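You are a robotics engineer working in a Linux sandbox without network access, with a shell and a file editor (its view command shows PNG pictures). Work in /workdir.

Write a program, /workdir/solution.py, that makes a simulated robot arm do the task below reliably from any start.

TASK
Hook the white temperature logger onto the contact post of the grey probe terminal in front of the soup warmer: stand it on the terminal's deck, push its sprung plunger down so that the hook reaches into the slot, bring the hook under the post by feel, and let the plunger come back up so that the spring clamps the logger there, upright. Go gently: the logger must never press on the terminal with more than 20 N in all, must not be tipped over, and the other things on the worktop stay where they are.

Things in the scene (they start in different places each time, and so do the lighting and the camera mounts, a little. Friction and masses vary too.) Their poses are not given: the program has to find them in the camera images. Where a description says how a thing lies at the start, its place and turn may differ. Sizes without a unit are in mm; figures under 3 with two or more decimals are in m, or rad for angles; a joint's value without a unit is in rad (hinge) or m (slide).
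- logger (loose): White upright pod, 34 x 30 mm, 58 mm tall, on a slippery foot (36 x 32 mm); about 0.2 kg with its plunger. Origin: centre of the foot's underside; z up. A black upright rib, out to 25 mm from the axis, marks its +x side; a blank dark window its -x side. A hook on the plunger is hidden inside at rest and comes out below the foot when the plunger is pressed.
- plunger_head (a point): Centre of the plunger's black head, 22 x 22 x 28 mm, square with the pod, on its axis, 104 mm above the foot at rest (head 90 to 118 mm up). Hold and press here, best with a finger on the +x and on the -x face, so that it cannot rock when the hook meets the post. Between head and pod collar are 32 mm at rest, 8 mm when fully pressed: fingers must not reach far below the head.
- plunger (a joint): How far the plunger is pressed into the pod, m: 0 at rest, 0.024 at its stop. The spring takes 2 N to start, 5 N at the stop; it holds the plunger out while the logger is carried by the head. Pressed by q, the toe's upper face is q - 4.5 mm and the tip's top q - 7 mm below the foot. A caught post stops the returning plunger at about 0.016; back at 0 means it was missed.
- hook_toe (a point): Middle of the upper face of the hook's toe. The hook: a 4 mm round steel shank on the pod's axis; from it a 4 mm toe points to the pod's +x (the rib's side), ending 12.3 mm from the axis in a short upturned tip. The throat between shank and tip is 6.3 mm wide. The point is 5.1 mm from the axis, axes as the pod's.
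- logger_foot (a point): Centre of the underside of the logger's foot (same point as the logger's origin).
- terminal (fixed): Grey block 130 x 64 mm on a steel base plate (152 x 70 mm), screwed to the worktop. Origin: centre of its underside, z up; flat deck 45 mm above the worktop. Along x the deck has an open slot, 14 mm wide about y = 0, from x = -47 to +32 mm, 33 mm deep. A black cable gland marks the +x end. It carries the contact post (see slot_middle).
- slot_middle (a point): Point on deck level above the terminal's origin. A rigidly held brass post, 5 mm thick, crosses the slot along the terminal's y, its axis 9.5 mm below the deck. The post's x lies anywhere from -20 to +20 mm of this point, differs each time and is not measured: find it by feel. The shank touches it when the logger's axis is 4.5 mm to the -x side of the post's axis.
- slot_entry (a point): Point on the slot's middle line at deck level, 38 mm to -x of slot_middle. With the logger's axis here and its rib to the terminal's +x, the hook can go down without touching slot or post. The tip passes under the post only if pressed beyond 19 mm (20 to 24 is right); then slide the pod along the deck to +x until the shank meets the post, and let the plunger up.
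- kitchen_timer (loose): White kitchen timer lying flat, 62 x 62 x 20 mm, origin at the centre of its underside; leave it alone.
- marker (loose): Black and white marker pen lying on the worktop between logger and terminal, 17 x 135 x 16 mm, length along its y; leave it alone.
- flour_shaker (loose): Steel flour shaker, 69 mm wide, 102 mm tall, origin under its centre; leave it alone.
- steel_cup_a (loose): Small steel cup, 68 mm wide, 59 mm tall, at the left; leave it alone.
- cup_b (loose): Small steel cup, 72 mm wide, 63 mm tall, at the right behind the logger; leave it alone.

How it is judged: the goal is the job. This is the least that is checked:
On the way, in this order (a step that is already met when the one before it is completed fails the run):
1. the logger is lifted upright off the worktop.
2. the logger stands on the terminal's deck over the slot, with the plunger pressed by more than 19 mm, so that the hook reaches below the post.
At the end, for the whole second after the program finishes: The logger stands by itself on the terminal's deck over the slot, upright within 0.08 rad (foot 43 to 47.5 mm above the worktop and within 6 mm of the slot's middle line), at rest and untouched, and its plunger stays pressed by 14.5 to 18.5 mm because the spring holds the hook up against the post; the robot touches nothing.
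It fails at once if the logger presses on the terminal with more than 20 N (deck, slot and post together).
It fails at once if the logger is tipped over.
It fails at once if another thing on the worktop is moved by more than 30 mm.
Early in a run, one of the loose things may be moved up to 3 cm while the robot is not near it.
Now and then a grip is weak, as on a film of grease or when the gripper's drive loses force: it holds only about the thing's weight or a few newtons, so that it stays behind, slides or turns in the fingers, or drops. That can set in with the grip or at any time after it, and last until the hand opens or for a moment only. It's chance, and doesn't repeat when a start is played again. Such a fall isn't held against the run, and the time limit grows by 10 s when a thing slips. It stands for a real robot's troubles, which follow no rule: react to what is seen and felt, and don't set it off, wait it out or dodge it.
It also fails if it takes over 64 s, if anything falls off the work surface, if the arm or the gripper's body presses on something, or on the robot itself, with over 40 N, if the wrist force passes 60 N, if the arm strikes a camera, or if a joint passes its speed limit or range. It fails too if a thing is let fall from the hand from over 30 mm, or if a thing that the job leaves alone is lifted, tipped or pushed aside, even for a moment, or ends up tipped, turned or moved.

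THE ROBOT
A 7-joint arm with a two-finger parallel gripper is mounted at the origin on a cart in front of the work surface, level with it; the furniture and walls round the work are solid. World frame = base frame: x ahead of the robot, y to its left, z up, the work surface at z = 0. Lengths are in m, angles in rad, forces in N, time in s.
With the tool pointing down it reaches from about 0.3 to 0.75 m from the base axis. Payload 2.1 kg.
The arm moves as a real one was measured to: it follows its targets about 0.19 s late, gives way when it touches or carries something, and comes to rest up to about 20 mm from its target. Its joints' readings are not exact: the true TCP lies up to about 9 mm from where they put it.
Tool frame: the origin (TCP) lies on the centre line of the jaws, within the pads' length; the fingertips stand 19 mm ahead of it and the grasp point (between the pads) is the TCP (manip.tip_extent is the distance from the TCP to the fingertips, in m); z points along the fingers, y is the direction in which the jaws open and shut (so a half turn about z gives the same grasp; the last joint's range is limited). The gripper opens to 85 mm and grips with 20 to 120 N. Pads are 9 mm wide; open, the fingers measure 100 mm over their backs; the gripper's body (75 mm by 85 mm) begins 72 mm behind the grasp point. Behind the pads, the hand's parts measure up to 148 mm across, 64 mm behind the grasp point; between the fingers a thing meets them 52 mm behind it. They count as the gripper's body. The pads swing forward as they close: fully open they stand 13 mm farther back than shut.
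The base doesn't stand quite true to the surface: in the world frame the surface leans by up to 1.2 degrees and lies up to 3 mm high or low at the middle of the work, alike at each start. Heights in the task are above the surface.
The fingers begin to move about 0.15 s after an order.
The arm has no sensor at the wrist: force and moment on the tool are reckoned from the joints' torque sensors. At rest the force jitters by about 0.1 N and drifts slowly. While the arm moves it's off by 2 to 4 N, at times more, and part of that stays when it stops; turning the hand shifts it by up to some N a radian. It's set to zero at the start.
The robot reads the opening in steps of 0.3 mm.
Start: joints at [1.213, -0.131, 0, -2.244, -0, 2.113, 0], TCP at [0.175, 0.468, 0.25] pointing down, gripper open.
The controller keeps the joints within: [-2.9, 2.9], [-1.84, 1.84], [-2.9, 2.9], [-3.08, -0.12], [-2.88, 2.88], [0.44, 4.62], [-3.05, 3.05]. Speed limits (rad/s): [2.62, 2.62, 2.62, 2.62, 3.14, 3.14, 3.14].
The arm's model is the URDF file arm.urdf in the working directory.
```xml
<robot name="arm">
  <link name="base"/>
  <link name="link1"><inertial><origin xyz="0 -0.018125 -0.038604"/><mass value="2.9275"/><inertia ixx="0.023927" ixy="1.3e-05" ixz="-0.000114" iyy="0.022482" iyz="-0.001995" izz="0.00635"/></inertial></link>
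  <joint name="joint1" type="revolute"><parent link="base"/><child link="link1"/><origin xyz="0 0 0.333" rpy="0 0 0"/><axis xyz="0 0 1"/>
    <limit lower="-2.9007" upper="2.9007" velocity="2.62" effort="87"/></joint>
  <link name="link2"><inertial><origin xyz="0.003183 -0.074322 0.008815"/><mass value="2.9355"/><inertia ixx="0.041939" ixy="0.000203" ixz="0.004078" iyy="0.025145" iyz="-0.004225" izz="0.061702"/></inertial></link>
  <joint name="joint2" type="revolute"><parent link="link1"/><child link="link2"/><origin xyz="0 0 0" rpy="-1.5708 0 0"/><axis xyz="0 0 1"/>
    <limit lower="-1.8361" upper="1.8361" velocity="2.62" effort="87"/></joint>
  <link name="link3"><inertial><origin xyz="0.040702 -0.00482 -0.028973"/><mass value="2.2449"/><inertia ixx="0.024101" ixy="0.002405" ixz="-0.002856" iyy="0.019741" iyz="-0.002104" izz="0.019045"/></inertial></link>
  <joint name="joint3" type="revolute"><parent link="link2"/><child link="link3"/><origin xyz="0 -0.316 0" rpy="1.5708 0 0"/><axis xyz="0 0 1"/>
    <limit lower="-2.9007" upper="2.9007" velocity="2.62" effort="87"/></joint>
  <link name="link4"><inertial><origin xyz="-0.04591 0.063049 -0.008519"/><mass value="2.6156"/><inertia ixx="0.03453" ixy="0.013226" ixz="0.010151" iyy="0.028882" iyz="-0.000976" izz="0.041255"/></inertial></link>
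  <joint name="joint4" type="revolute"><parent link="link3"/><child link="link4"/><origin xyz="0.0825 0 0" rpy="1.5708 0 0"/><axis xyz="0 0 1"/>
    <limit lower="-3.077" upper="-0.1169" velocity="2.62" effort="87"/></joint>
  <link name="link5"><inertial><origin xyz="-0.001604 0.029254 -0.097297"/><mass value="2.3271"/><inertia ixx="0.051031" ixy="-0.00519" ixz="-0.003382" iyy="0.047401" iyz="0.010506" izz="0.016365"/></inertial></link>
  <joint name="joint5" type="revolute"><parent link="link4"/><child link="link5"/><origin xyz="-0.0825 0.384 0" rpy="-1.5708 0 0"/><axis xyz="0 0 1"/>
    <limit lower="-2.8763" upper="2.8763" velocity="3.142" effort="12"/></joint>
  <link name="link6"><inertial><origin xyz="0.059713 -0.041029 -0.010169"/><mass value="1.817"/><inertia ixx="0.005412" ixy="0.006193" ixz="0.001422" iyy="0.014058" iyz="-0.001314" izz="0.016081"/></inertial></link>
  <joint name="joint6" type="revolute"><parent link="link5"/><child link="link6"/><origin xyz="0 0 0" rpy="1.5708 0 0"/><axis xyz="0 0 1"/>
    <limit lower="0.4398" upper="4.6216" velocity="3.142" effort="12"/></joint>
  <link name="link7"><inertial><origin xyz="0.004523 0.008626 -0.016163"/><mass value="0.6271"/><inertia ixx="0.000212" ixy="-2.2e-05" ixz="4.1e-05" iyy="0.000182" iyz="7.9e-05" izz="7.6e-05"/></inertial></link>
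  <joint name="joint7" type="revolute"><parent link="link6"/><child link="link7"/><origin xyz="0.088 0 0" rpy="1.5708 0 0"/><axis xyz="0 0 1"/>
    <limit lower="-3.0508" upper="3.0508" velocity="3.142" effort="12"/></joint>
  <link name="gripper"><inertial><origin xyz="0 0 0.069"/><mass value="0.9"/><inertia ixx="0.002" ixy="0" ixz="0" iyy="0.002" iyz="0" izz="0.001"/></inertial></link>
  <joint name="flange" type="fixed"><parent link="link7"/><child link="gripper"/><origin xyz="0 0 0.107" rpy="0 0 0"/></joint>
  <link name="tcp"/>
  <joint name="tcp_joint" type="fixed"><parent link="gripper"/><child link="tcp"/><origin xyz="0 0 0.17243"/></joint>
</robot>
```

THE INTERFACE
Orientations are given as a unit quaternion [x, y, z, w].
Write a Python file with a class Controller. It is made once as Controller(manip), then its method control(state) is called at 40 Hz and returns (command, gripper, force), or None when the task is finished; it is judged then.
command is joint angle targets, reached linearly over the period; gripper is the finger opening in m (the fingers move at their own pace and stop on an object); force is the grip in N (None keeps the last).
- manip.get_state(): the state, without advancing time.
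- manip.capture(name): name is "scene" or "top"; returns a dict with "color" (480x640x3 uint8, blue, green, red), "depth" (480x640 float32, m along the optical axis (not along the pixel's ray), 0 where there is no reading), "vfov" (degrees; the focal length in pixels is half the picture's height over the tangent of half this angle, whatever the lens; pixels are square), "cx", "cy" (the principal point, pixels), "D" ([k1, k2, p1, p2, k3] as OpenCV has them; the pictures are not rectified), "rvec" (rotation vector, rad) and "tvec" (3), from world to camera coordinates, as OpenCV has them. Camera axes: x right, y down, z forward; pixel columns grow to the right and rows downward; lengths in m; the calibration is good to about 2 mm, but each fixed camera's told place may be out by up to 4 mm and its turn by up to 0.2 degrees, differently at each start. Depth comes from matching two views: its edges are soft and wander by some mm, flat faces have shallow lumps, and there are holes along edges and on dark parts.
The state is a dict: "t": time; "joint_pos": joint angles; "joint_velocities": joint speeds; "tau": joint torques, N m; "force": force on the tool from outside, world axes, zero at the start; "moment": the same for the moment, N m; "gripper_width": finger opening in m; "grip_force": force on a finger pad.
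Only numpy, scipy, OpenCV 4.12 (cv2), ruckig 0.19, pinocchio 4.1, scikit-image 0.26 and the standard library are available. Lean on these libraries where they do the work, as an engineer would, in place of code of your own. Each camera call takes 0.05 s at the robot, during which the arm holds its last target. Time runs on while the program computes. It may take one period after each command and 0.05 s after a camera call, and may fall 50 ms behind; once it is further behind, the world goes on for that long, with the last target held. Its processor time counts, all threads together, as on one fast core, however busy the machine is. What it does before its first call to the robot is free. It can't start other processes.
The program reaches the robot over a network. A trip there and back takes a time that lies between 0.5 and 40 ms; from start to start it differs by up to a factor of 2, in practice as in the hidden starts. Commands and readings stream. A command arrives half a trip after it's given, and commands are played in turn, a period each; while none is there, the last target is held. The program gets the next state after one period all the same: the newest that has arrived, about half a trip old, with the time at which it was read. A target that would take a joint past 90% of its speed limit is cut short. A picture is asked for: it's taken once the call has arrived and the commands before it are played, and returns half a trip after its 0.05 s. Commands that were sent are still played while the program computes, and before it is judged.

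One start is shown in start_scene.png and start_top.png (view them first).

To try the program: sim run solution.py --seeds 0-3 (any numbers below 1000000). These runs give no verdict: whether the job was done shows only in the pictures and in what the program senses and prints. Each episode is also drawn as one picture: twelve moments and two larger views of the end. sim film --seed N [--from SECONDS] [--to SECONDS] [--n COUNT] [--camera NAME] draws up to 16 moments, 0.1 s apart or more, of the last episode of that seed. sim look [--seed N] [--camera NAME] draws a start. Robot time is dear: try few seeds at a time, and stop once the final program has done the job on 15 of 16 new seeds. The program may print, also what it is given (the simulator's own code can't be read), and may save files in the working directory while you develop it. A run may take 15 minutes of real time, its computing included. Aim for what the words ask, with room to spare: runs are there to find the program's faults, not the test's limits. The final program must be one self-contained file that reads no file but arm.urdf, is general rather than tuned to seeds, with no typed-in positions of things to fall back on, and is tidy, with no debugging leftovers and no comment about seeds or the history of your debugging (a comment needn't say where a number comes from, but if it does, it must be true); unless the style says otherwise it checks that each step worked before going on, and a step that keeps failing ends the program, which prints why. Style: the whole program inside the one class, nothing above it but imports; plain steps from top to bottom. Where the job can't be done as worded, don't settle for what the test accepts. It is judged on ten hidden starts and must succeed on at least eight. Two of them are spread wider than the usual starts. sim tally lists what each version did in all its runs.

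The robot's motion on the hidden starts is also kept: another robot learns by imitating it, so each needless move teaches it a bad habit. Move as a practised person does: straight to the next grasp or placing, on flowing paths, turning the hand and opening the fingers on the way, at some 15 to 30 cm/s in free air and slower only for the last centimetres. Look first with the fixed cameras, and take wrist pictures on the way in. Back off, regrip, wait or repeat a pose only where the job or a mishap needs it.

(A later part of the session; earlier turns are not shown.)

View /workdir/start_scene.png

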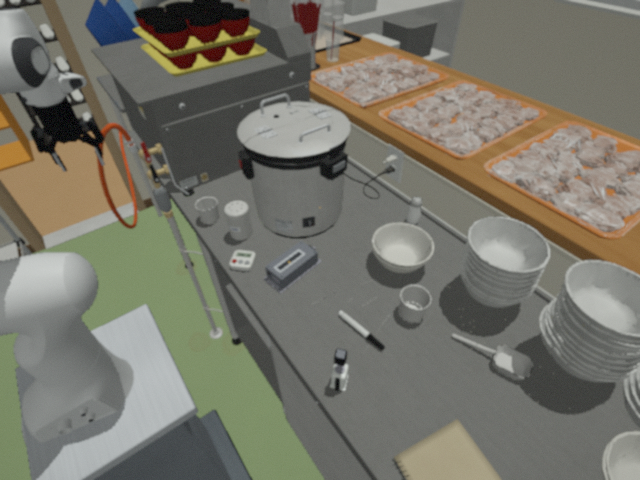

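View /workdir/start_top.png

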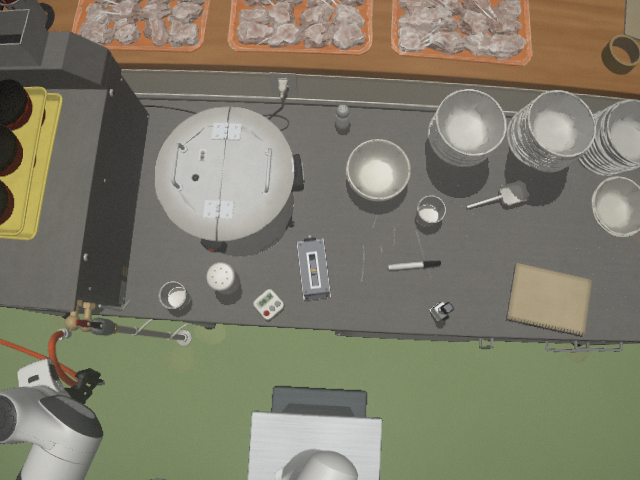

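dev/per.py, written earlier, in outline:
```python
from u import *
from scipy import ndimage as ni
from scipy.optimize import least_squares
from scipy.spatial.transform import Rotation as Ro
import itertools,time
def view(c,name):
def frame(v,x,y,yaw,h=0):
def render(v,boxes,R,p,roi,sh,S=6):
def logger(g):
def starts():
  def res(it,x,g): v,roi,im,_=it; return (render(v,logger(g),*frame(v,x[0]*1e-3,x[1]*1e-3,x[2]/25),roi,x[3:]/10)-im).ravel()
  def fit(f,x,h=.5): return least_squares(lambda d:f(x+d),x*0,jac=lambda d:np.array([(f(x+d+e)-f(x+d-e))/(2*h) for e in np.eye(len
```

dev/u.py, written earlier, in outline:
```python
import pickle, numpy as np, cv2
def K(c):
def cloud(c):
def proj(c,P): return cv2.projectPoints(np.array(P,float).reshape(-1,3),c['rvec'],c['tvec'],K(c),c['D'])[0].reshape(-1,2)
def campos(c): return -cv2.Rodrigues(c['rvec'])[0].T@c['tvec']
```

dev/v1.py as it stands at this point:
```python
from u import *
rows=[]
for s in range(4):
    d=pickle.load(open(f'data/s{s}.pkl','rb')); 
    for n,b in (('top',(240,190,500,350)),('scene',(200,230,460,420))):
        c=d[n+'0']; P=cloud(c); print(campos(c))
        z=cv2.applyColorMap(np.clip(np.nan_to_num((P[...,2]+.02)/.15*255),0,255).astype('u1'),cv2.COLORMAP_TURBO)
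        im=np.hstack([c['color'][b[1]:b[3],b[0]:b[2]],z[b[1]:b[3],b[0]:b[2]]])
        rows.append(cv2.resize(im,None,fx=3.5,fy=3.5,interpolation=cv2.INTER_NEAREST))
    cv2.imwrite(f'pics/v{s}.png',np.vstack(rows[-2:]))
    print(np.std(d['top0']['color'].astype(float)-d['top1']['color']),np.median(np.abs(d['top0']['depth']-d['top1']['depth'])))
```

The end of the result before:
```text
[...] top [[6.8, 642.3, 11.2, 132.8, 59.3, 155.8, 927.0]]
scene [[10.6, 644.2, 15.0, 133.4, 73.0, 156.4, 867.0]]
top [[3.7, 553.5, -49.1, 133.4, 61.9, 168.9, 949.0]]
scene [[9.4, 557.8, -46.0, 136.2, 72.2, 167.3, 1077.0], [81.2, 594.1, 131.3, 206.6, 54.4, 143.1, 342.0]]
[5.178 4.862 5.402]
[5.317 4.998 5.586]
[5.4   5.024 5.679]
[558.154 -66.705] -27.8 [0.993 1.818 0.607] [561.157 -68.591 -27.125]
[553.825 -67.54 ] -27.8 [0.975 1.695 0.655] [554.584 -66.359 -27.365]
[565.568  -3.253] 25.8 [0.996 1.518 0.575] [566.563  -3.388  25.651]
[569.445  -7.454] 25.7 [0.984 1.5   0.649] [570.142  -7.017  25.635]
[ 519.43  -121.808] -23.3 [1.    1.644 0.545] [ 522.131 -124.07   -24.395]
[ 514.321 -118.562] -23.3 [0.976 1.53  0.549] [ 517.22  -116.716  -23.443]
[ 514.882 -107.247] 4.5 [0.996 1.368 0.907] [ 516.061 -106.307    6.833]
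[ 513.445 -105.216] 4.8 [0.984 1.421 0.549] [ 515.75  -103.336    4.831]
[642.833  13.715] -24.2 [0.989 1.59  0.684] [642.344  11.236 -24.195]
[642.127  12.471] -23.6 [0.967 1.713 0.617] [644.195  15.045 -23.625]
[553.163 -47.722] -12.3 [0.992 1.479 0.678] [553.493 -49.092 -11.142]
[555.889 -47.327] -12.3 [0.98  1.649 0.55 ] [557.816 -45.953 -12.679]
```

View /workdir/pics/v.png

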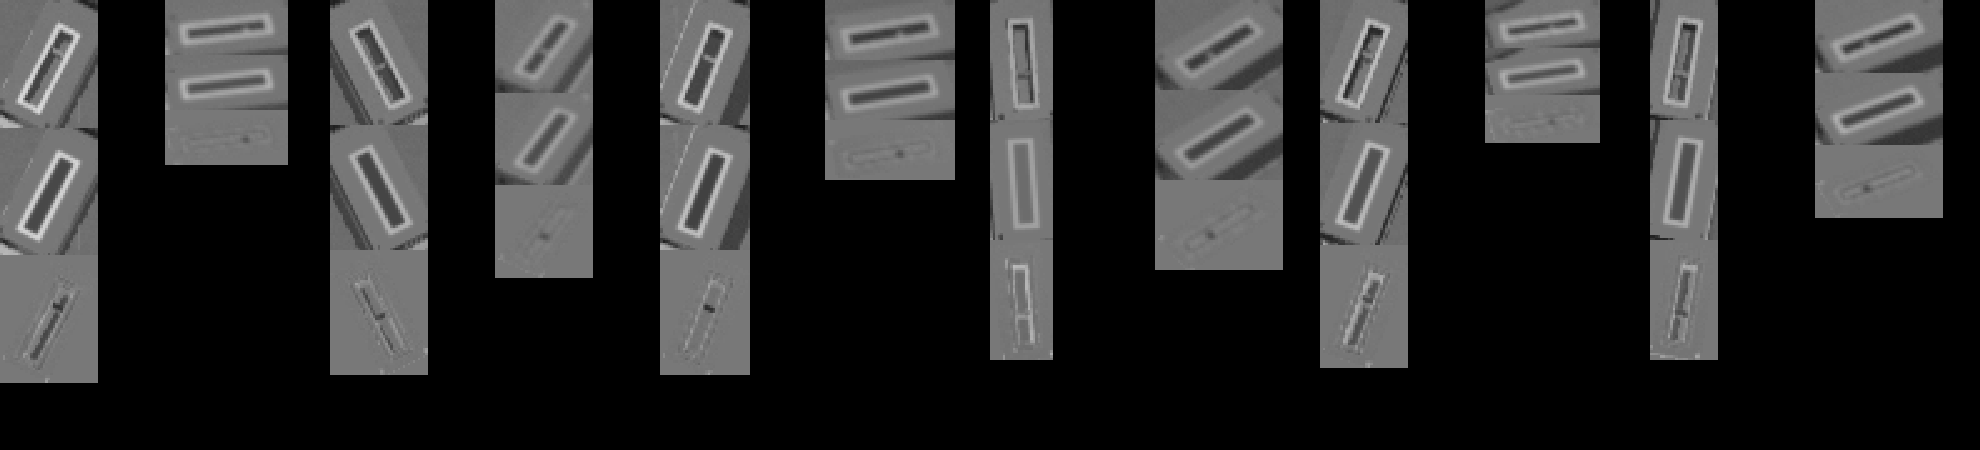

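```bash
cd /workdir; cat > dev/per3.py <<'E'
from per import *
import pinocchio as pin
model=pin.buildModelFromUrdf('arm.urdf'); data=model.createData(); f=model.getFrameId('tcp')
G=np.array([[0,-160,0,-140,37.5],[0,-112,22,-112,19],[0,-85,25,-85,13],[40,-98,60,-98,8],[62,-95,50,-58,9],[25,-85,40,-55,9],[42,-55,34,8,5.]])
def sdf(P,G):
    P=np.c_[P[:,0],abs(P[:,1]),P[:,2]]; a=np.c_[G[:,0]*0,G[:,:2]]; d=np.c_[G[:,0]*0,G[:,2:4]]-a
    w=P[:,None]-a; u=np.clip((w*d).sum(2)/(d*d).sum(1),0,1)
    return (np.linalg.norm(w-u[...,None]*d,axis=2)-G[:,4]).min(1)
its=[]
for s in (4,5):
    L,C=pickle.load(open(f'data/e{s}.pkl','rb'))
    for k,c in enumerate(C[1:5]):
        pin.framesForwardKinematics(model,data,c['state']['joint_pos']); T=data.oMf[f]
        P=(cloud(c['scene']).reshape(-1,3)-T.translation)@T.rotation*1e3; P=P[(np.hypot(P[:,0],P[:,1])<90)&(P[:,2]<25)&(P[:,2]>-155)]; P=P[sdf(P,G)<12]
        its.append((s-4,P,T.rotation.copy()))
def res(x):
    g=x[6:].reshape(-1,5).copy(); g[0,[0,2]]=0
    return np.concatenate([sdf(P-x[3*s:3*s+3]@R,g) for s,P,R in its]+[(x[6:]-G.ravel())*.1,[30*(x[2]+x[5])]])
r=least_squares(res,np.r_[np.zeros(6),G.ravel()],loss='soft_l1',f_scale=1.); G=r.x[6:].reshape(-1,5); G[0,[0,2]]=0; print(r.x[:6],G.round(1),np.median(abs(r.fun)))
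for s,P,R in its:
    t=time.time(); print(s,len(P),least_squares(lambda x:sdf(P-x@R,G),np.zeros(3),loss='soft_l1',ftol=1e-3).x,time.time()-t)
vs=list(starts())
for k in(1,4):
  P=np.vstack([vs[k][n]['P'].reshape(-1,3) for n in('top','scene')]); P=P[(P[:,2]>.1)&(P[:,0]>.5)&(P[:,0]<.8)&(P[:,1]>-.1)&(P[:,1]<.2)]
  for z in np.arange(.1,.33,.02):
    Q=P[(P[:,2]>z)&(P[:,2]<z+.02)]
    print(k,round(z,2),[round(float(np.sort(Q[abs(Q[:,0]-x)<.01,1])[2]),3) if (abs(Q[:,0]-x)<.01).sum()>2 else None for x in np.arange(.56,.75,.02)])
E
python3 dev/per3.py
```

```text
[-4.986  2.359  0.962 -0.076  3.38  -0.959] [[   0.  -160.     0.  -139.7   37.2]
 [  30.7 -100.5   25.6 -130.4   11.8]
 [  12.1  -98.5   18.4  -78.5   16.9]
 [  48.4 -120.7   40.1  -66.8    4.7]
 [  60.9  -97.5   55.9  -53.3   10.3]
 [  16.1  -80.5   39.7  -42.9   10.8]
 [  39.   -50.8   34.3   17.1    7.2]] 1.314852732342338
0 1959 [-4.868  2.487  0.721] 0.026480913162231445
0 1220 [-4.994  3.574  0.191] 0.01647019386291504
0 1318 [-4.461  2.369  1.103] 0.017560243606567383
0 1433 [-6.228  1.37   2.155] 0.018801212310791016
1 1972 [ 0.191  3.447 -0.901] 0.020355701446533203
1 1327 [-0.179  4.484 -1.692] 0.014656305313110352
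1 1337 [ 0.16   2.881 -1.389] 0.014333963394165039
1 1307 [-1.263  2.712  0.524] 0.014672040939331055
1 0.1 [0.124, 0.106, 0.098, 0.089, 0.087, 0.084, 0.084, 0.089, 0.095, 0.103]
1 0.12 [0.122, 0.105, 0.097, 0.089, 0.086, 0.085, 0.085, 0.088, 0.092, 0.106]
1 0.14 [0.123, 0.107, 0.099, 0.09, 0.085, 0.085, 0.085, 0.089, 0.094, 0.107]
1 0.16 [0.123, 0.106, 0.099, 0.09, 0.085, 0.084, 0.085, 0.089, 0.095, 0.104]
1 0.18 [0.122, 0.107, 0.098, 0.089, 0.085, 0.077, 0.076, 0.077, None, None]
1 0.2 [0.124, 0.108, 0.101, 0.091, 0.086, 0.059, 0.06, 0.063, 0.073, None]
1 0.22 [0.124, 0.107, 0.1, 0.09, 0.066, 0.053, 0.053, 0.057, 0.064, 0.114]
1 0.24 [0.122, 0.107, 0.095, 0.087, 0.065, 0.052, 0.051, 0.056, 0.062, 0.099]
1 0.26 [0.119, 0.1, 0.088, 0.084, 0.078, 0.055, 0.059, 0.063, 0.069, 0.098]
1 0.28 [0.11, 0.1, 0.086, 0.079, 0.075, 0.073, 0.067, 0.069, 0.083, 0.095]
1 0.3 [0.129, 0.112, 0.103, 0.09, 0.088, 0.09, 0.09, 0.094, 0.103, 0.109]
1 0.32 [None, None, None, None, 0.121, 0.123, 0.123, 0.123, None, None]
4 0.1 [0.113, 0.102, 0.092, 0.085, 0.085, 0.084, 0.086, 0.091, 0.098, 0.111]
4 0.12 [0.116, 0.104, 0.092, 0.086, 0.085, 0.084, 0.062, 0.091, 0.097, 0.119]
4 0.14 [0.116, 0.103, 0.093, 0.087, 0.084, 0.082, 0.085, 0.09, 0.095, 0.106]
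4 0.16 [0.117, 0.103, 0.094, 0.087, 0.084, 0.084, 0.086, 0.088, 0.096, 0.107]
4 0.18 [0.116, 0.103, 0.094, 0.087, 0.084, 0.064, 0.078, 0.08, 0.095, None]
4 0.2 [0.118, 0.104, 0.095, 0.086, 0.074, 0.06, 0.061, 0.064, 0.081, None]
4 0.22 [0.116, 0.104, 0.095, 0.087, 0.055, 0.055, 0.055, 0.059, 0.069, 0.097]
4 0.24 [0.113, 0.102, 0.091, 0.084, 0.053, 0.051, 0.052, 0.057, 0.072, 0.098]
4 0.26 [0.111, 0.097, 0.088, 0.081, 0.055, 0.052, 0.058, 0.063, 0.088, 0.096]
4 0.28 [0.104, 0.095, 0.085, 0.077, 0.076, 0.068, 0.07, 0.075, 0.085, 0.097]
4 0.3 [0.117, 0.107, 0.092, 0.085, 0.085, 0.084, 0.083, 0.093, 0.1, 0.106]
4 0.32 [None, None, None, 0.121, 0.12, 0.12, 0.123, 0.121, None, None]
```

```bash
cd /workdir; cat > solution.py <<'E'
import itertools

import cv2
import numpy as np
import pinocchio as pin
import ruckig
from scipy import ndimage
from scipy.optimize import least_squares
from scipy.spatial.transform import Rotation


class Controller:
    """Hooks the temperature logger onto the post of the probe terminal.

    Places are in the world frame as the scene camera sees it. A hand pose is
    [x, y, z, yaw, lean]: the TCP, the turn about the worktop's normal, and the
    lean about the jaws' closing axis.
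    """

    class Mishap(Exception):
        """A step did not work."""

    PERIOD = 0.025
    ATTEMPTS = 4

    # The job (m, N).
    DECK = 0.045
    HEAD_TOP = 0.118
    GRASP_HEIGHT = 0.111        # TCP above the foot: the fingertips end just above the head's lower edge
    STROKE = 0.024
    HOOKED = 0.0165             # plunger travel with the hook up against the post
    ENTRY_X = -0.040            # leaves the hook equally clear of the slot's end and of the nearest post
    LAST_X = 0.0155             # the shank meets the farthest post here
    WEIGHT = 2.0
    OPENING = 0.060
    GRIP = 60.0

    # The arm's servo, fitted to recorded free motion: springs and dampers at the
    # flange and at the joints, dry friction, and a dead time.
    FLANGE_STIFFNESS = np.array([290.0] * 3 + [11.3] * 3)
    FLANGE_DAMPING = np.array([25.0] * 3 + [1.5] * 3)
    JOINT_STIFFNESS = np.array([40.0, 30, 50, 25, 35, 25, 10])
    JOINT_DAMPING = np.array([5.2, 6.3, 5.0, 5.5, 3.0, 1.9, 1.0])
    FRICTION = np.array([0.60, 0.95, 0.50, 0.80, 0.60, 0.75, 0.36])
    SAG = 2.1                   # weight on the flange that the arm does not compensate, N
    DEAD_TIME = 0.105

    # Picture models: boxes as (layer, extents in mm, shade of the x, y and top faces).
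    GROUND, BLACK, WHITE, GREY, X_SIDE, Y_SIDE, STEEL = range(7)
    SHADES = np.array([1.0, 0.25, 1.6, 1.1, 1.0, 1.0, 0.85])
    POD = [(0, (-18, 18, -16, 16, 0, 6.5), (X_SIDE, Y_SIDE, WHITE)),
           (1, (-16.2, 16.2, -14.2, 14.2, 6.5, 52), (X_SIDE, Y_SIDE, WHITE)),
           (1, (17, 25, -3.7, 3.7, 6.5, 47.5), (BLACK,) * 3),
           (1, (-17.5, -17, -10.8, 10.8, 32, 44.5), (BLACK,) * 3),
           (2, (-8, 8, -8, 8, 52, 58), (STEEL, STEEL, GREY)),
           (3, (-5, 5, -5, 5, 58, 75), (STEEL,) * 3)]
    HEAD = [(4, (-5, 5, -5, 5, 75, 90), (STEEL,) * 3),
            (5, (-10, 10, -10, 10, 90, 118), (BLACK,) * 3),
            (6, (-8.3, 8.3, -8.3, 8.3, 118, 118), (GREY,) * 3)]
    SLOT = [(0, (-52.3, 37.3, -12.5, 12.5, 45, 45), (WHITE,) * 3),
            (1, (-47, 32, -7, 7, 45, 45), (BLACK,) * 3)]
    CORNERS = np.array(list(itertools.product((0, 1), repeat=3)))
    FACES = [(0, 0, [0, 1, 3, 2]), (0, 1, [4, 5, 7, 6]), (1, 0, [0, 1, 5, 4]),
             (1, 1, [2, 3, 7, 6]), (2, 1, [1, 3, 7, 5])]
    BLUR = {"top": 0.55, "scene": 1.0}

    # The hand at OPENING as capsules (|y|, z) to (|y|, z) and radius, mm, in the tool frame.
    HAND = np.array([[0, -160, 0, -139.7, 37.2], [30.7, -100.5, 25.6, -130.4, 11.8],
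                     [12.1, -98.5, 18.4, -78.5, 16.9], [48.4, -120.7, 40.1, -66.8, 4.7],
                     [60.9, -97.5, 55.9, -53.3, 10.3], [16.1, -80.5, 39.7, -42.9, 10.8],
                     [39, -50.8, 34.3, 17.1, 7.2]]) / 1000
    # The wrist and its bracket as spheres: centre and radius, m, in the tool frame.
    WRIST = np.array([[0, 0, -0.195, 0.046], [0.045, 0.045, -0.190, 0.040]])

    def __init__(self, manip):
        cv2.setNumThreads(1)
        self.manip = manip
        self.model = pin.buildModelFromUrdf("arm.urdf")
        self.data = self.model.createData()
        self.tcp = self.model.getFrameId("tcp")
        self.flange = self.model.getFrameId("gripper")
        self.cameras = {}
        self.opening = self.OPENING
        self.offset = np.zeros(3)       # where the camera sees the TCP, less where the joints put it
        self.push = np.zeros(3)         # force the hand is meant to exert
        self.trim = np.zeros(3)         # learned remainder of that force
        self.friction_share = np.zeros(7)
        self.clock = 0.0
        self.moves = []
        self.sent = []
        self.readings = []
        self.steps = self.job()

    def control(self, state):
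        self.state = state
        self.readings.append(state)
        try:
            next(self.steps)
        except StopIteration:
            return None
        return self.servo(), self.opening, self.GRIP

    # ------------------------------------------------------------------ the job

    def job(self):
        try:
            self.survey()
            for _ in range(self.ATTEMPTS):
                try:
                    yield from self.grasp()
                    yield from self.carry()
                    yield from self.press()
                    yield from self.slide()
                    yield from self.let_up()
                except self.Mishap as mishap:
                    print(f"{self.state['t']:.1f} s: {mishap}")
                yield from self.release()
                self.look("scene")
                return
        except self.Mishap as mishap:
            print(f"Stopped: {mishap}")

    def survey(self):
        """Find the terminal and the logger, and choose how to hold the logger."""
        top, scene = self.look("top"), self.look("scene")
        self.level = self.cameras["scene"]["level"]
        self.terminal, self.terminal_yaw = self.find_terminal(scene, top)
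        self.logger, self.logger_yaw, self.pressed = self.find_logger(scene, top)
        self.obstacles = self.tall_things([scene, top])
        self.q = self.state["joint_pos"].copy()
        start = self.forward(self.q)
        self.origin = np.r_[start.translation, np.arctan2(start.rotation[1, 0], start.rotation[0, 0]), 0]
        self.choose_grip()

    def grasp(self):
        """Reach over the head, correct for where the camera sees the hand, and close on the head."""
        self.opening = self.OPENING
        self.move(self.grasp_pose() + [0, 0, 0.055, 0, 0], 0.30)
        yield from self.follow(until=0.75)
        self.look("scene")
        yield from self.follow(until=0.3)
        view = self.look("scene")
        yield
        self.offset = self.find_hand(view)
        self.move(self.grasp_pose() + [0, 0, 0.055, 0, 0], 0.15)
        self.move(self.grasp_pose(), 0.10)
        yield from self.follow()
        self.opening = 0.0
        yield from self.wait(0.9)
        self.look("scene")

    def carry(self):
        """Lift the logger and bring it over the slot's entry, rib to the terminal's +x."""
        self.push = np.array([0, 0, self.WEIGHT])
        lifted = self.goal()
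        lifted[2] = self.deck_pose(self.ENTRY_X, 0.020)[2]
        self.move(lifted, 0.20)
        yield from self.wait(0.35)
        self.move(self.deck_pose(self.ENTRY_X, 0.020), 0.25)
        yield from self.follow(until=0.1)
        self.look("scene")

    def press(self):
        """Stand the logger on the deck and push the plunger to its stop."""
        self.move(self.deck_pose(self.ENTRY_X, -self.STROKE - 0.007), 0.035)
        deck = self.deck_pose(self.ENTRY_X, 0)[2]
        while self.remaining() > -0.3:
            self.bear(deck - self.reference()[2])
            yield
            if self.lag[2] < -0.004:
                break
        self.stop_z = self.position()[2]
        print("travel", deck - self.stop_z)
        self.halt()

    def slide(self):
        """Slide along the slot until the shank is felt to meet the post."""
        along = self.axes(self.terminal_yaw)[:, 0]
        here = self.deck_pose(self.ENTRY_X, 0)
        self.rise = self.stop_z - here[2]
        self.move(self.deck_pose(self.ENTRY_X, self.rise + 0.0015), 0.02)
        self.move(self.deck_pose(self.LAST_X + 0.012, self.rise + 0.0015), 0.025)
        while self.remaining() > -0.3:
            yield
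            if self.lag @ along > 0.006:
                break
        self.post_x = (self.position() + self.offset - self.terminal) @ along
        print("post", self.post_x)
        self.halt()

    def let_up(self):
        """Let the plunger come up until the post carries the spring's force."""
        self.move(self.deck_pose(self.post_x + 0.002, self.rise + 0.0015), 0.03)
        self.move(self.deck_pose(self.post_x + 0.002, self.rise + 0.009), 0.02)
        yield from self.follow()
        for share in np.linspace(1, 0, 16):
            self.push = np.array([0, 0, -4.5 * share])
            yield
        yield from self.wait(0.4)

    def release(self):
        """Open the fingers and rise clear of the logger."""
        self.halt()
        self.push = np.zeros(3)
        self.opening = self.OPENING
        yield from self.wait(0.45)
        self.move(self.goal() + [0, 0, 0.07, 0, 0], 0.20)
        yield from self.follow(until=-0.15)

    def bear(self, travel):
        """Exert the force that the logger takes when its head is `travel` below touchdown."""
        spring = np.interp(travel, [-0.002, 0.002, self.STROKE], [-self.WEIGHT, 2.0, 5.0])
        self.push = np.array([0, 0, -spring])

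    # ------------------------------------------------------------ hand poses

    def choose_grip(self):
        """Of the grips on the head's x faces, take the one with least turning that clears the obstacles."""
        options = []
        for side, lean in itertools.product((-np.pi / 2, np.pi / 2), (0, -0.12, 0.12, -0.24, 0.24)):
            self.side, self.lean = side, lean
            pick = self.grasp_pose()
            places = [self.deck_pose(x, -self.STROKE) for x in np.linspace(self.ENTRY_X, self.LAST_X, 3)]
            room = min(self.clearance(pose) for pose in places)
            turning = 0.4 * abs(pick[3] - self.goal()[3]) + abs(places[0][3] - pick[3])
            twist = abs(np.sin(pick[3] - self.logger_yaw - side))
            options.append((turning + 4 * abs(lean) + 20 * twist + 1000 * max(0.015 - room, 0), side, lean, room))
        _, self.side, self.lean, room = min(options)
        print("grip", self.side, self.lean, room)

    def clearance(self, pose):
        points = (self.obstacles - pose[:3] - self.offset) @ self.orientation(pose)
        points = points[np.hypot(points[:, 0], points[:, 1]) < 0.125]
        wrist = np.linalg.norm(points[:, None] - self.WRIST[:, :3], axis=2) - self.WRIST[:, 3]
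        gaps = np.minimum(self.hand_distance(points), wrist.min(axis=1))
        return np.sort(np.r_[gaps, [1.0] * 3])[2]

    def grasp_pose(self):
        return self.holding_pose(self.logger - self.level[:, 2] * self.pressed, self.logger_yaw)

    def deck_pose(self, x, height):
        """Hand pose for the logger at x along the slot, `height` above touchdown on the deck."""
        foot = self.terminal + self.axes(self.terminal_yaw) @ [x, 0, self.DECK + height]
        return self.holding_pose(foot, self.terminal_yaw)

    def holding_pose(self, foot, yaw):
        azimuth = np.arctan2(foot[1], foot[0])
        last_joint = np.clip(self.wrap(azimuth - yaw - self.side), -2.95, 2.95)
        tcp = foot + self.level[:, 2] * self.GRASP_HEIGHT - self.offset
        return np.r_[tcp, azimuth - last_joint, self.lean]

    def orientation(self, pose):
        return self.level @ pin.rpy.rpyToMatrix(np.pi, pose[4], pose[3])

    def axes(self, yaw):
        return self.level @ pin.rpy.rpyToMatrix(0, 0, yaw)

    @staticmethod
    def wrap(angle):
        return (angle + np.pi) % (2 * np.pi) - np.pi

    # ----------------------------------------------------------------- motion

    def move(self, pose, speed):
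        """Add a smooth stroke from the present goal to `pose`; strokes that overlap blend."""
        change = pose - self.goal()
        length = max(np.linalg.norm(change[:3]), 1e-4)
        turn = max(np.linalg.norm(change[3:]), 1e-4)
        limits = ruckig.InputParameter(1)
        limits.target_position = [1.0]
        limits.max_velocity = [min(speed / length, 1.6 / turn)]
        limits.max_acceleration = [min(0.6 / length, 3.5 / turn)]
        limits.max_jerk = [min(2.5 / length, 14 / turn)]
        profile = ruckig.Trajectory(1)
        ruckig.Ruckig(1).calculate(limits, profile)
        self.moves.append((self.clock, change, profile))

    def goal(self):
        return self.origin + sum(change for _, change, _ in self.moves)

    def reference(self, ahead=0.0):
        return self.origin + sum(
            change * profile.at_time(np.clip(self.clock + ahead - start, 0, profile.duration))[0][0]
            for start, change, profile in self.moves)

    def remaining(self):
        return max(start + profile.duration for start, _, profile in self.moves) - self.clock

    def halt(self):
        """Drop the strokes under way and stay where the hand is."""
        self.origin = np.r_[self.position(), self.reference()[3:]]
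        self.moves = []
        self.q = self.inverse(self.origin, self.q)
        self.sent = []

    def follow(self, until=0.0):
        while self.remaining() > until:
            yield

    def wait(self, seconds):
        for _ in range(round(seconds / self.PERIOD)):
            yield

    def position(self):
        return self.forward(self.state["joint_pos"]).translation

    def forward(self, q):
        return pin.SE3(pin.updateFramePlacement(self.model, self.kinematics(q), self.tcp))

    def kinematics(self, q):
        pin.forwardKinematics(self.model, self.data, q)
        return self.data

    def jacobian(self, q, frame):
        return pin.computeFrameJacobian(self.model, self.data, q, frame, pin.LOCAL_WORLD_ALIGNED)

    def inverse(self, pose, q):
        """Joint angles near q for a hand pose, with the third joint left as it is."""
        q, free, wanted = q.copy(), [0, 1, 3, 4, 5, 6], self.orientation(pose)
        for _ in range(3):
            now = self.forward(q)
            error = np.r_[pose[:3] - now.translation, pin.log3(wanted @ now.rotation.T)]
            q[free] += np.linalg.solve(self.jacobian(q, self.tcp)[:, free], error)
        return q

    def servo(self):
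        """Joint targets that make the soft, sticky arm follow the reference and exert self.push."""
        dt = self.PERIOD
        self.clock += dt
        q = self.q = self.inverse(self.reference(), self.q)
        before, after = (self.inverse(self.reference(ahead), q) for ahead in (-dt, dt))
        speed, acceleration = (after - before) / (2 * dt), (after - 2 * q + before) / dt ** 2

        now = self.state["t"]
        self.sent = self.sent[-12:] + [np.r_[now + self.DEAD_TIME, q]]
        times, *columns = np.transpose(self.sent)
        error = np.array([np.interp(now, times, column) for column in columns]) - self.state["joint_pos"]
        at_tcp, at_flange = self.jacobian(q, self.tcp)[:3], self.jacobian(q, self.flange)
        self.lag = at_tcp @ error

        # Friction is met in the direction in which each joint should move.
        urge = speed + 2.5 * (error - np.clip(error, -0.0005, 0.0005))
        self.friction_share = np.clip(self.friction_share + np.clip(urge * dt / 0.001, -0.35, 0.35), -1, 1)
        self.trim = np.clip(self.trim + 600 * dt * np.clip(self.lag, -0.003, 0.003), -1.5, 1.5)

        stiffness = at_flange.T * self.FLANGE_STIFFNESS @ at_flange + np.diag(self.JOINT_STIFFNESS)
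        damping = at_flange.T * self.FLANGE_DAMPING @ at_flange + np.diag(self.JOINT_DAMPING)
        inertial = pin.rnea(self.model, self.data, q, speed, acceleration).copy()
        inertial -= pin.computeGeneralizedGravity(self.model, self.data, q)
        torque = (inertial + damping @ speed + self.FRICTION * self.friction_share
                  + at_flange[2] * self.SAG + at_tcp.T @ (self.push + self.trim))
        target = q + np.linalg.solve(stiffness, torque) * min(self.clock / 0.3, 1)
        return np.clip(target, self.model.lowerPositionLimit + 0.02, self.model.upperPositionLimit - 0.02)

    # ------------------------------------------------------------- perception

    def look(self, name):
        """Take a picture: grey levels, world points and their heights above the worktop."""
        shot = self.manip.capture(name)
        if name not in self.cameras:
            self.cameras[name] = self.set_up_camera(name, shot)
        view = dict(self.cameras[name], depth=shot["depth"])
        view["grey"] = cv2.cvtColor(shot["color"], cv2.COLOR_BGR2GRAY).astype(np.float32)
        view["points"] = view["rays"] * shot["depth"][..., None] + view["eye"].astype(np.float32)
        view["height"] = view["ray_heights"] * shot["depth"] + view["eye_height"]
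        return view

    def set_up_camera(self, name, shot):
        """The camera's rays, and the worktop's plane as this camera sees it."""
        rows, columns = shot["depth"].shape
        focal = rows / 2 / np.tan(np.radians(shot["vfov"]) / 2)
        matrix = np.array([[focal, 0, shot["cx"]], [0, focal, shot["cy"]], [0, 0, 1]])
        turn = cv2.Rodrigues(shot["rvec"])[0]
        eye = -turn.T @ shot["tvec"]
        flat = cv2.initInverseRectificationMap(matrix, shot["D"], np.eye(3), np.eye(3), (columns, rows), cv2.CV_32FC2)[0]
        rays = cv2.transform(flat, turn.T)
        points = (rays[::5, ::5] * shot["depth"][::5, ::5, None] + eye).reshape(-1, 3)
        points = points[self.within_reach(points) & (np.abs(points[:, 2]) < 0.02)]
        for _ in range(4):
            terms = np.c_[points[:, :2], np.ones(len(points))]
            plane = np.linalg.lstsq(terms, points[:, 2], rcond=None)[0]
            misfit = terms @ plane - points[:, 2]
            points = points[np.abs(misfit) < 2.2 * misfit.std()]
        up = np.r_[-plane[:2], 1]
        return {"lens": (shot["rvec"], shot["tvec"], matrix, shot["D"]), "blur": self.BLUR[name],
                "eye": eye, "rays": rays, "plane": plane,
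                "ray_heights": cv2.transform(rays, up[None]), "eye_height": float(eye @ up - plane[2]),
                "level": Rotation.from_rotvec(np.cross([0, 0, 1], up)).as_matrix()}

    @staticmethod
    def within_reach(points):
        x, y = points[..., 0], points[..., 1]
        return (x > 0.25) & (x * x + y * y < 0.8 ** 2)

    @staticmethod
    def on_worktop(view, xy, height=0.0):
        return np.r_[xy, view["plane"] @ np.r_[xy, 1] + height]

    @staticmethod
    def project(view, points):
        return cv2.projectPoints(points.reshape(-1, 3), *view["lens"])[0].reshape(-1, 2)

    @staticmethod
    def solid(view):
        """Pixels whose depth is neither missing nor smeared across an edge."""
        spread = cv2.morphologyEx(cv2.medianBlur(view["depth"], 3), cv2.MORPH_GRADIENT, np.ones((3, 3), np.uint8))
        return (view["depth"] > 0) & (spread < 0.03)

    def blobs(self, view, low, high, least):
        """Points and heights of each connected patch between two heights above the worktop."""
        height = cv2.medianBlur(view["height"], 3)
        mask = (height > low) & (height < high) & self.solid(view) & self.within_reach(view["points"])
        labels, _ = ndimage.label(mask)
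        for label, box in enumerate(ndimage.find_objects(labels), 1):
            inside = labels[box] == label
            if inside.sum() >= least:
                yield view["points"][box][inside], height[box][inside]

    def tall_things(self, views):
        """A thinned cloud of what stands near the terminal high enough to meet the hand."""
        points = np.vstack([view["points"][::2, ::2][(self.solid(view) & (view["height"] > 0.17))[::2, ::2]]
                            for view in views])
        points = points[np.linalg.norm(points[:, :2] - self.terminal[:2], axis=1) < 0.17]
        return points[::len(points) // 800 + 1]

    def find_terminal(self, scene, top):
        """The terminal's origin and yaw: its outline from depth, then the slot's white rim from colour."""
        outlines = []
        for points, _ in self.blobs(top, self.DECK - 0.012, self.DECK + 0.012, 300):
            centre, sides, angle = cv2.minAreaRect(np.ascontiguousarray(points[:, :2]) * 1000)
            misfit = abs(max(sides) - 135) + abs(min(sides) - 64)
            outlines.append((misfit, np.array(centre) / 1000, np.radians(angle + 90 * (sides[0] < sides[1]))))
        misfit, centre, yaw = min(outlines, key=lambda outline: outline[0], default=(np.inf, None, None))
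        if misfit > 45:
            raise self.Mishap("the terminal is not to be seen")
        # The slot lies off the block's centre, away from the gland, which tells the ends apart.
        rim, _ = self.fit_slot(top, centre, yaw)
        if (rim - centre) @ [np.cos(yaw), np.sin(yaw)] < -0.0075:
            yaw += np.pi
        centre, yaw = self.fit_slot(scene, centre, yaw)
        return self.on_worktop(scene, centre), self.wrap(yaw)

    def fit_slot(self, view, centre, yaw):
        shades = self.SHADES.copy()
        shades[self.BLACK] = 0.6
        foot = self.on_worktop(view, centre)
        window = self.window(view, self.SLOT, foot, yaw, 3)
        _, foot = self.match(view, self.SLOT, foot, yaw, window, shades, 10)
        deck = np.array([[x, y, self.DECK] for x, y in ((-.06, -.02), (.045, -.02), (.045, .02), (-.06, .02))])
        window = self.window(view, self.SLOT, foot, yaw, 3)
        outline = self.project(view, deck @ self.axes(yaw).T + foot) - window[:2]
        mask = cv2.fillConvexPoly(np.zeros(window[:1:-1], np.uint8), np.int32(outline.round()), 1)
        foot, yaw, _ = self.refine(view, self.SLOT, foot, yaw, window, shades, mask > 0)
        return foot[:2], yaw

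    def find_logger(self, scene, top=None):
        """The logger's foot, yaw and plunger travel."""
        heads = []
        for points, heights in self.blobs(scene, 0.080, 0.185, 25):
            summit = np.percentile(heights, 85)
            if np.ptp(points[:, :2], axis=0).max() < 0.06 and 0.105 < summit < 0.175:
                heads.append((len(points), np.median(points[heights > summit - 0.004, :2], axis=0), summit))
        if not heads:
            raise self.Mishap("no upright logger is to be seen")
        _, centre, summit = max(heads, key=lambda head: head[0])
        base = self.DECK if summit > self.HEAD_TOP + 0.012 else 0.0
        boxes = self.POD + self.HEAD
        yaws = np.arange(24) * np.pi / 12
        views = [view for view in (scene, top) if view]
        matches = []
        for view in views:
            foot = self.on_worktop(view, centre, base)
            window = self.window(view, boxes, foot, 0.0, 4)
            matches.append([self.match(view, boxes, foot, yaw, window, self.SHADES, 6) for yaw in yaws])
        best = np.argmin(np.sum([[cost for cost, _ in row] for row in matches], axis=0))
        fits = []
        for view, row in zip(views, matches):
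            foot = row[best][1]
            fits.append(self.refine(view, boxes, foot, yaws[best], self.window(view, boxes, foot, yaws[best], 2), self.SHADES))
        return fits[0][0], np.mean([yaw for _, yaw, _ in fits]), 0.0

    def find_hand(self, view):
        """How far the depth picture shows the hand from where the joints put it."""
        tool = self.forward(self.state["joint_pos"])
        points = view["points"][::2, ::2].reshape(-1, 3)
        points = points[np.abs(points[:, 0] - tool.translation[0]) < 0.12]
        points = (points - tool.translation) @ tool.rotation
        points = points[(np.hypot(points[:, 0], points[:, 1]) < 0.09) & (points[:, 2] > -0.155) & (points[:, 2] < 0.02)]
        points = points[self.hand_distance(points) < 0.014]
        fit = least_squares(lambda shift: 1000 * self.hand_distance(points - shift / 1000), np.zeros(3),
                            loss="soft_l1", ftol=1e-3)
        print("hand", len(points), tool.rotation @ fit.x, np.median(np.abs(fit.fun)))
        return tool.rotation @ fit.x / 1000

    def hand_distance(self, points):
        start, span = self.HAND[:, :2], self.HAND[:, 2:4] - self.HAND[:, :2]
        y, z = np.abs(points[:, 1:2]) - start[:, 0], points[:, 2:] - start[:, 1]
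        share = np.clip((y * span[:, 0] + z * span[:, 1]) / (span ** 2).sum(axis=1), 0, 1)
        squared = points[:, :1] ** 2 + (y - share * span[:, 0]) ** 2 + (z - share * span[:, 1]) ** 2
        return (np.sqrt(squared) - self.HAND[:, 4]).min(axis=1)

    def box_corners(self, boxes, foot, yaw):
        extents = np.reshape([box[1] for box in boxes], (-1, 3, 2)) / 1000
        return extents, extents[:, np.arange(3), self.CORNERS] @ self.axes(yaw).T + foot

    def window(self, view, boxes, foot, yaw, margin):
        """Left, top, width and height of the part of the picture that shows the boxes."""
        pixels = self.project(view, self.box_corners(boxes, foot, yaw)[1])
        low = np.floor(pixels.min(axis=0)) - margin
        return np.r_[low, np.ceil(pixels.max(axis=0)) + margin - low + 1].astype(int)

    @staticmethod
    def crop(image, window, margin=0):
        left, top, width, height = window + [-margin, -margin, 2 * margin, 2 * margin]
        return cv2.getRectSubPix(image, (int(width), int(height)), (left + (width - 1) / 2, top + (height - 1) / 2))

    def render(self, view, boxes, foot, yaw, window, shades):
        """How the boxes would look in that window of the picture."""
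        fine = 5
        extents, corners = self.box_corners(boxes, foot, yaw)
        pixels = (self.project(view, corners).reshape(-1, 8, 2) - window[:2] + 0.5) * fine - 0.5
        pixels = np.int32(np.round(pixels * 16))
        eye = (view["eye"] - foot) @ self.axes(yaw)
        image = np.full(window[:1:-1] * fine, shades[self.GROUND], np.float32)
        for i in np.lexsort((extents[:, :2].mean(axis=2) @ eye[:2], [box[0] for box in boxes])):
            for axis, side, face in self.FACES:
                if (eye[axis] > extents[i, axis, side]) == side:
                    cv2.fillConvexPoly(image, pixels[i, face], float(shades[boxes[i][2][axis]]), shift=4)
        image = cv2.resize(image, tuple(window[2:]), interpolation=cv2.INTER_AREA)
        return cv2.GaussianBlur(image, (5, 5), view["blur"])

    def match(self, view, boxes, foot, yaw, window, shades, reach):
        """Slide the boxes' picture by up to `reach` pixels; the least misfit and the foot that gives it."""
        seen = self.crop(view["grey"], window, reach)
        drawn = self.render(view, boxes, foot, yaw, window, shades)
        score = cv2.matchTemplate(seen, drawn, cv2.TM_CCOEFF_NORMED)
        _, best, _, place = cv2.minMaxLoc(score)
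        steps = np.vstack([np.zeros(3), 0.001 * self.level[:, :2].T])
        pixels = self.project(view, foot + steps + [0, 0, self.DECK])
        return 1 - best, foot + np.linalg.solve((pixels[1:] - pixels[0]).T, np.subtract(place, reach)) @ steps[1:]

    def refine(self, view, boxes, foot, yaw, window, shades, mask=None):
        """Fit place, yaw and the shades of the faces to the picture; returns foot, yaw and misfit."""
        seen = self.crop(view["grey"], window)
        mask = np.ones(seen.shape, bool) if mask is None else mask
        seen = seen[mask] / np.median(seen[mask])
        used = sorted({self.GROUND}.union(*(box[2] for box in boxes)))

        def unpack(x):
            tones = shades.copy()
            tones[used] += 0.1 * x[3:]
            return foot + self.level[:, :2] @ x[:2] / 1000, yaw + 0.03 * x[2], window, tones

        def misfit(x):
            return np.r_[self.render(view, boxes, *unpack(x))[mask] - seen, 0.04 * x[3:]]

        def slopes(x):
            columns = [misfit(x + step) - misfit(x - step) for step in 0.5 * np.eye(len(x))[:3]]
            if not shading:
                shading.extend(misfit(x + step) - misfit(x) for step in np.eye(len(x))[3:])
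            return np.transpose(columns + shading)

        shading = []
        fit = least_squares(misfit, np.zeros(3 + len(used)), slopes, loss="soft_l1", f_scale=0.1,
                            x_scale=3.0, max_nfev=6, ftol=2e-3)
        return *unpack(fit.x)[:2], np.mean(np.abs(fit.fun))
E
cat > dev/log.py <<'E'
import pickle, time, os, numpy as np, traceback
ns={}; exec(open('solution.py').read(),ns)
class Tap:
    def __init__(s,m,o): s.m=m; s.o=o; s.tip_extent=m.tip_extent
    def capture(s,n):
        c=s.m.capture(n); s.o.caps.append((n,len(s.o.log),c)); return c
class Controller(ns['Controller']):
    def __init__(s,m):
        s.log=[]; s.caps=[]; super().__init__(Tap(m,s))
    def control(s,st):
        t=time.process_time()
        try: r=super().control(st)
        except Exception: traceback.print_exc(file=__import__('sys').stdout); r=None
        if r is None:
            fn='data/r_%d.pkl'%(time.time()*1e3%1e9); print('FILE',fn)
            pickle.dump((s.log,s.caps,{k:v for k,v in s.__dict__.items() if isinstance(v,(float,np.ndarray))}),open(fn,'wb')); return None
        g=s.steps.gi_yieldfrom
        s.log.append(dict(st,q=r[0],qr=s.q,x=s.reference(),p=s.position(),lag=s.lag,share=s.friction_share,trim=s.trim,push=s.push,off=s.offset,cpu=time.process_time()-t,step=g.__name__ if g else ''))
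        return r
E
cat > dev/go.sh <<'E'
#!/bin/bash
cd /workdir; sim run dev/log.py --seeds $1 | tee data/last.txt | grep -v -e FILE -e 'drawn'
awk '/^seed [0-9]+:/{s=$2; sub(":","",s)} /FILE/{system("mv " $2 " data/r" s ".pkl")}' data/last.txt
E
chmod +x dev/go.sh
cat > dev/off.py <<'E'
from u import *
import sys,time; sys.path.insert(0,'.')
np.set_printoptions(precision=4,suppress=True,linewidth=170)
from solution import Controller
class M:
    def __init__(s,d): s.d=d
    def capture(s,n): return s.d[n]
def starts():
    for s in range(4):
        d=pickle.load(open(f'data/s{s}.pkl','rb')); yield s,{n:d[n+'0'] for n in('top','scene')},d['state']
    for s in (4,5):
        d=pickle.load(open(f'data/e{s}.pkl','rb'))[1][0]; yield s,d,d['state']
if __name__=='__main__':
  for s,d,st in starts():
    c=Controller(M(d)); t=time.process_time(); c.control(st); print(s,c.terminal,np.degrees(c.terminal_yaw).round(1),c.logger,np.degrees(c.logger_yaw).round(1),time.process_time()-t)
    t=time.process_time(); c.control(st); print(time.process_time()-t)
E
OPENBLAS_NUM_THREADS=1 python3 dev/off.py
```

```text
grip -1.5707963267948966 0 1.0
0 [ 0.5405 -0.0606  0.0036] 152.2 [ 0.526  -0.1977  0.0036] 187.5 0.24086184100000008
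0.00044256099999995246
grip 1.5707963267948966 -0.24 0.029565486717712537
1 [ 0.5697 -0.0073 -0.0011] 25.7 [0.3324 0.5288 0.0034] 303.4 0.22804056100000003
0.00040044100000002913
grip -1.5707963267948966 0 1.0
2 [ 0.5002 -0.1127  0.    ] 156.7 [ 0.6204 -0.3217 -0.002 ] 112.6 0.2278739809999999
0.0004078110000000912
grip -1.5707963267948966 0 1.0
3 [ 0.5134 -0.1053  0.0028] 4.7 [ 0.4804 -0.3019  0.004 ] 85.2 0.25938766
0.0005045310000000303
grip 1.5707963267948966 0.12 0.024169523758833363
4 [0.6283 0.0185 0.0017] 156.2 [ 0.4813 -0.1845  0.0044] 349.4 0.23570333900000007
0.00039624999999987587
grip 1.5707963267948966 0 1.0
5 [ 0.5413 -0.0441  0.0005] 167.8 [ 0.4628 -0.2734  0.0022] 259.0 0.22414859600000026
0.00038009000000016613
```

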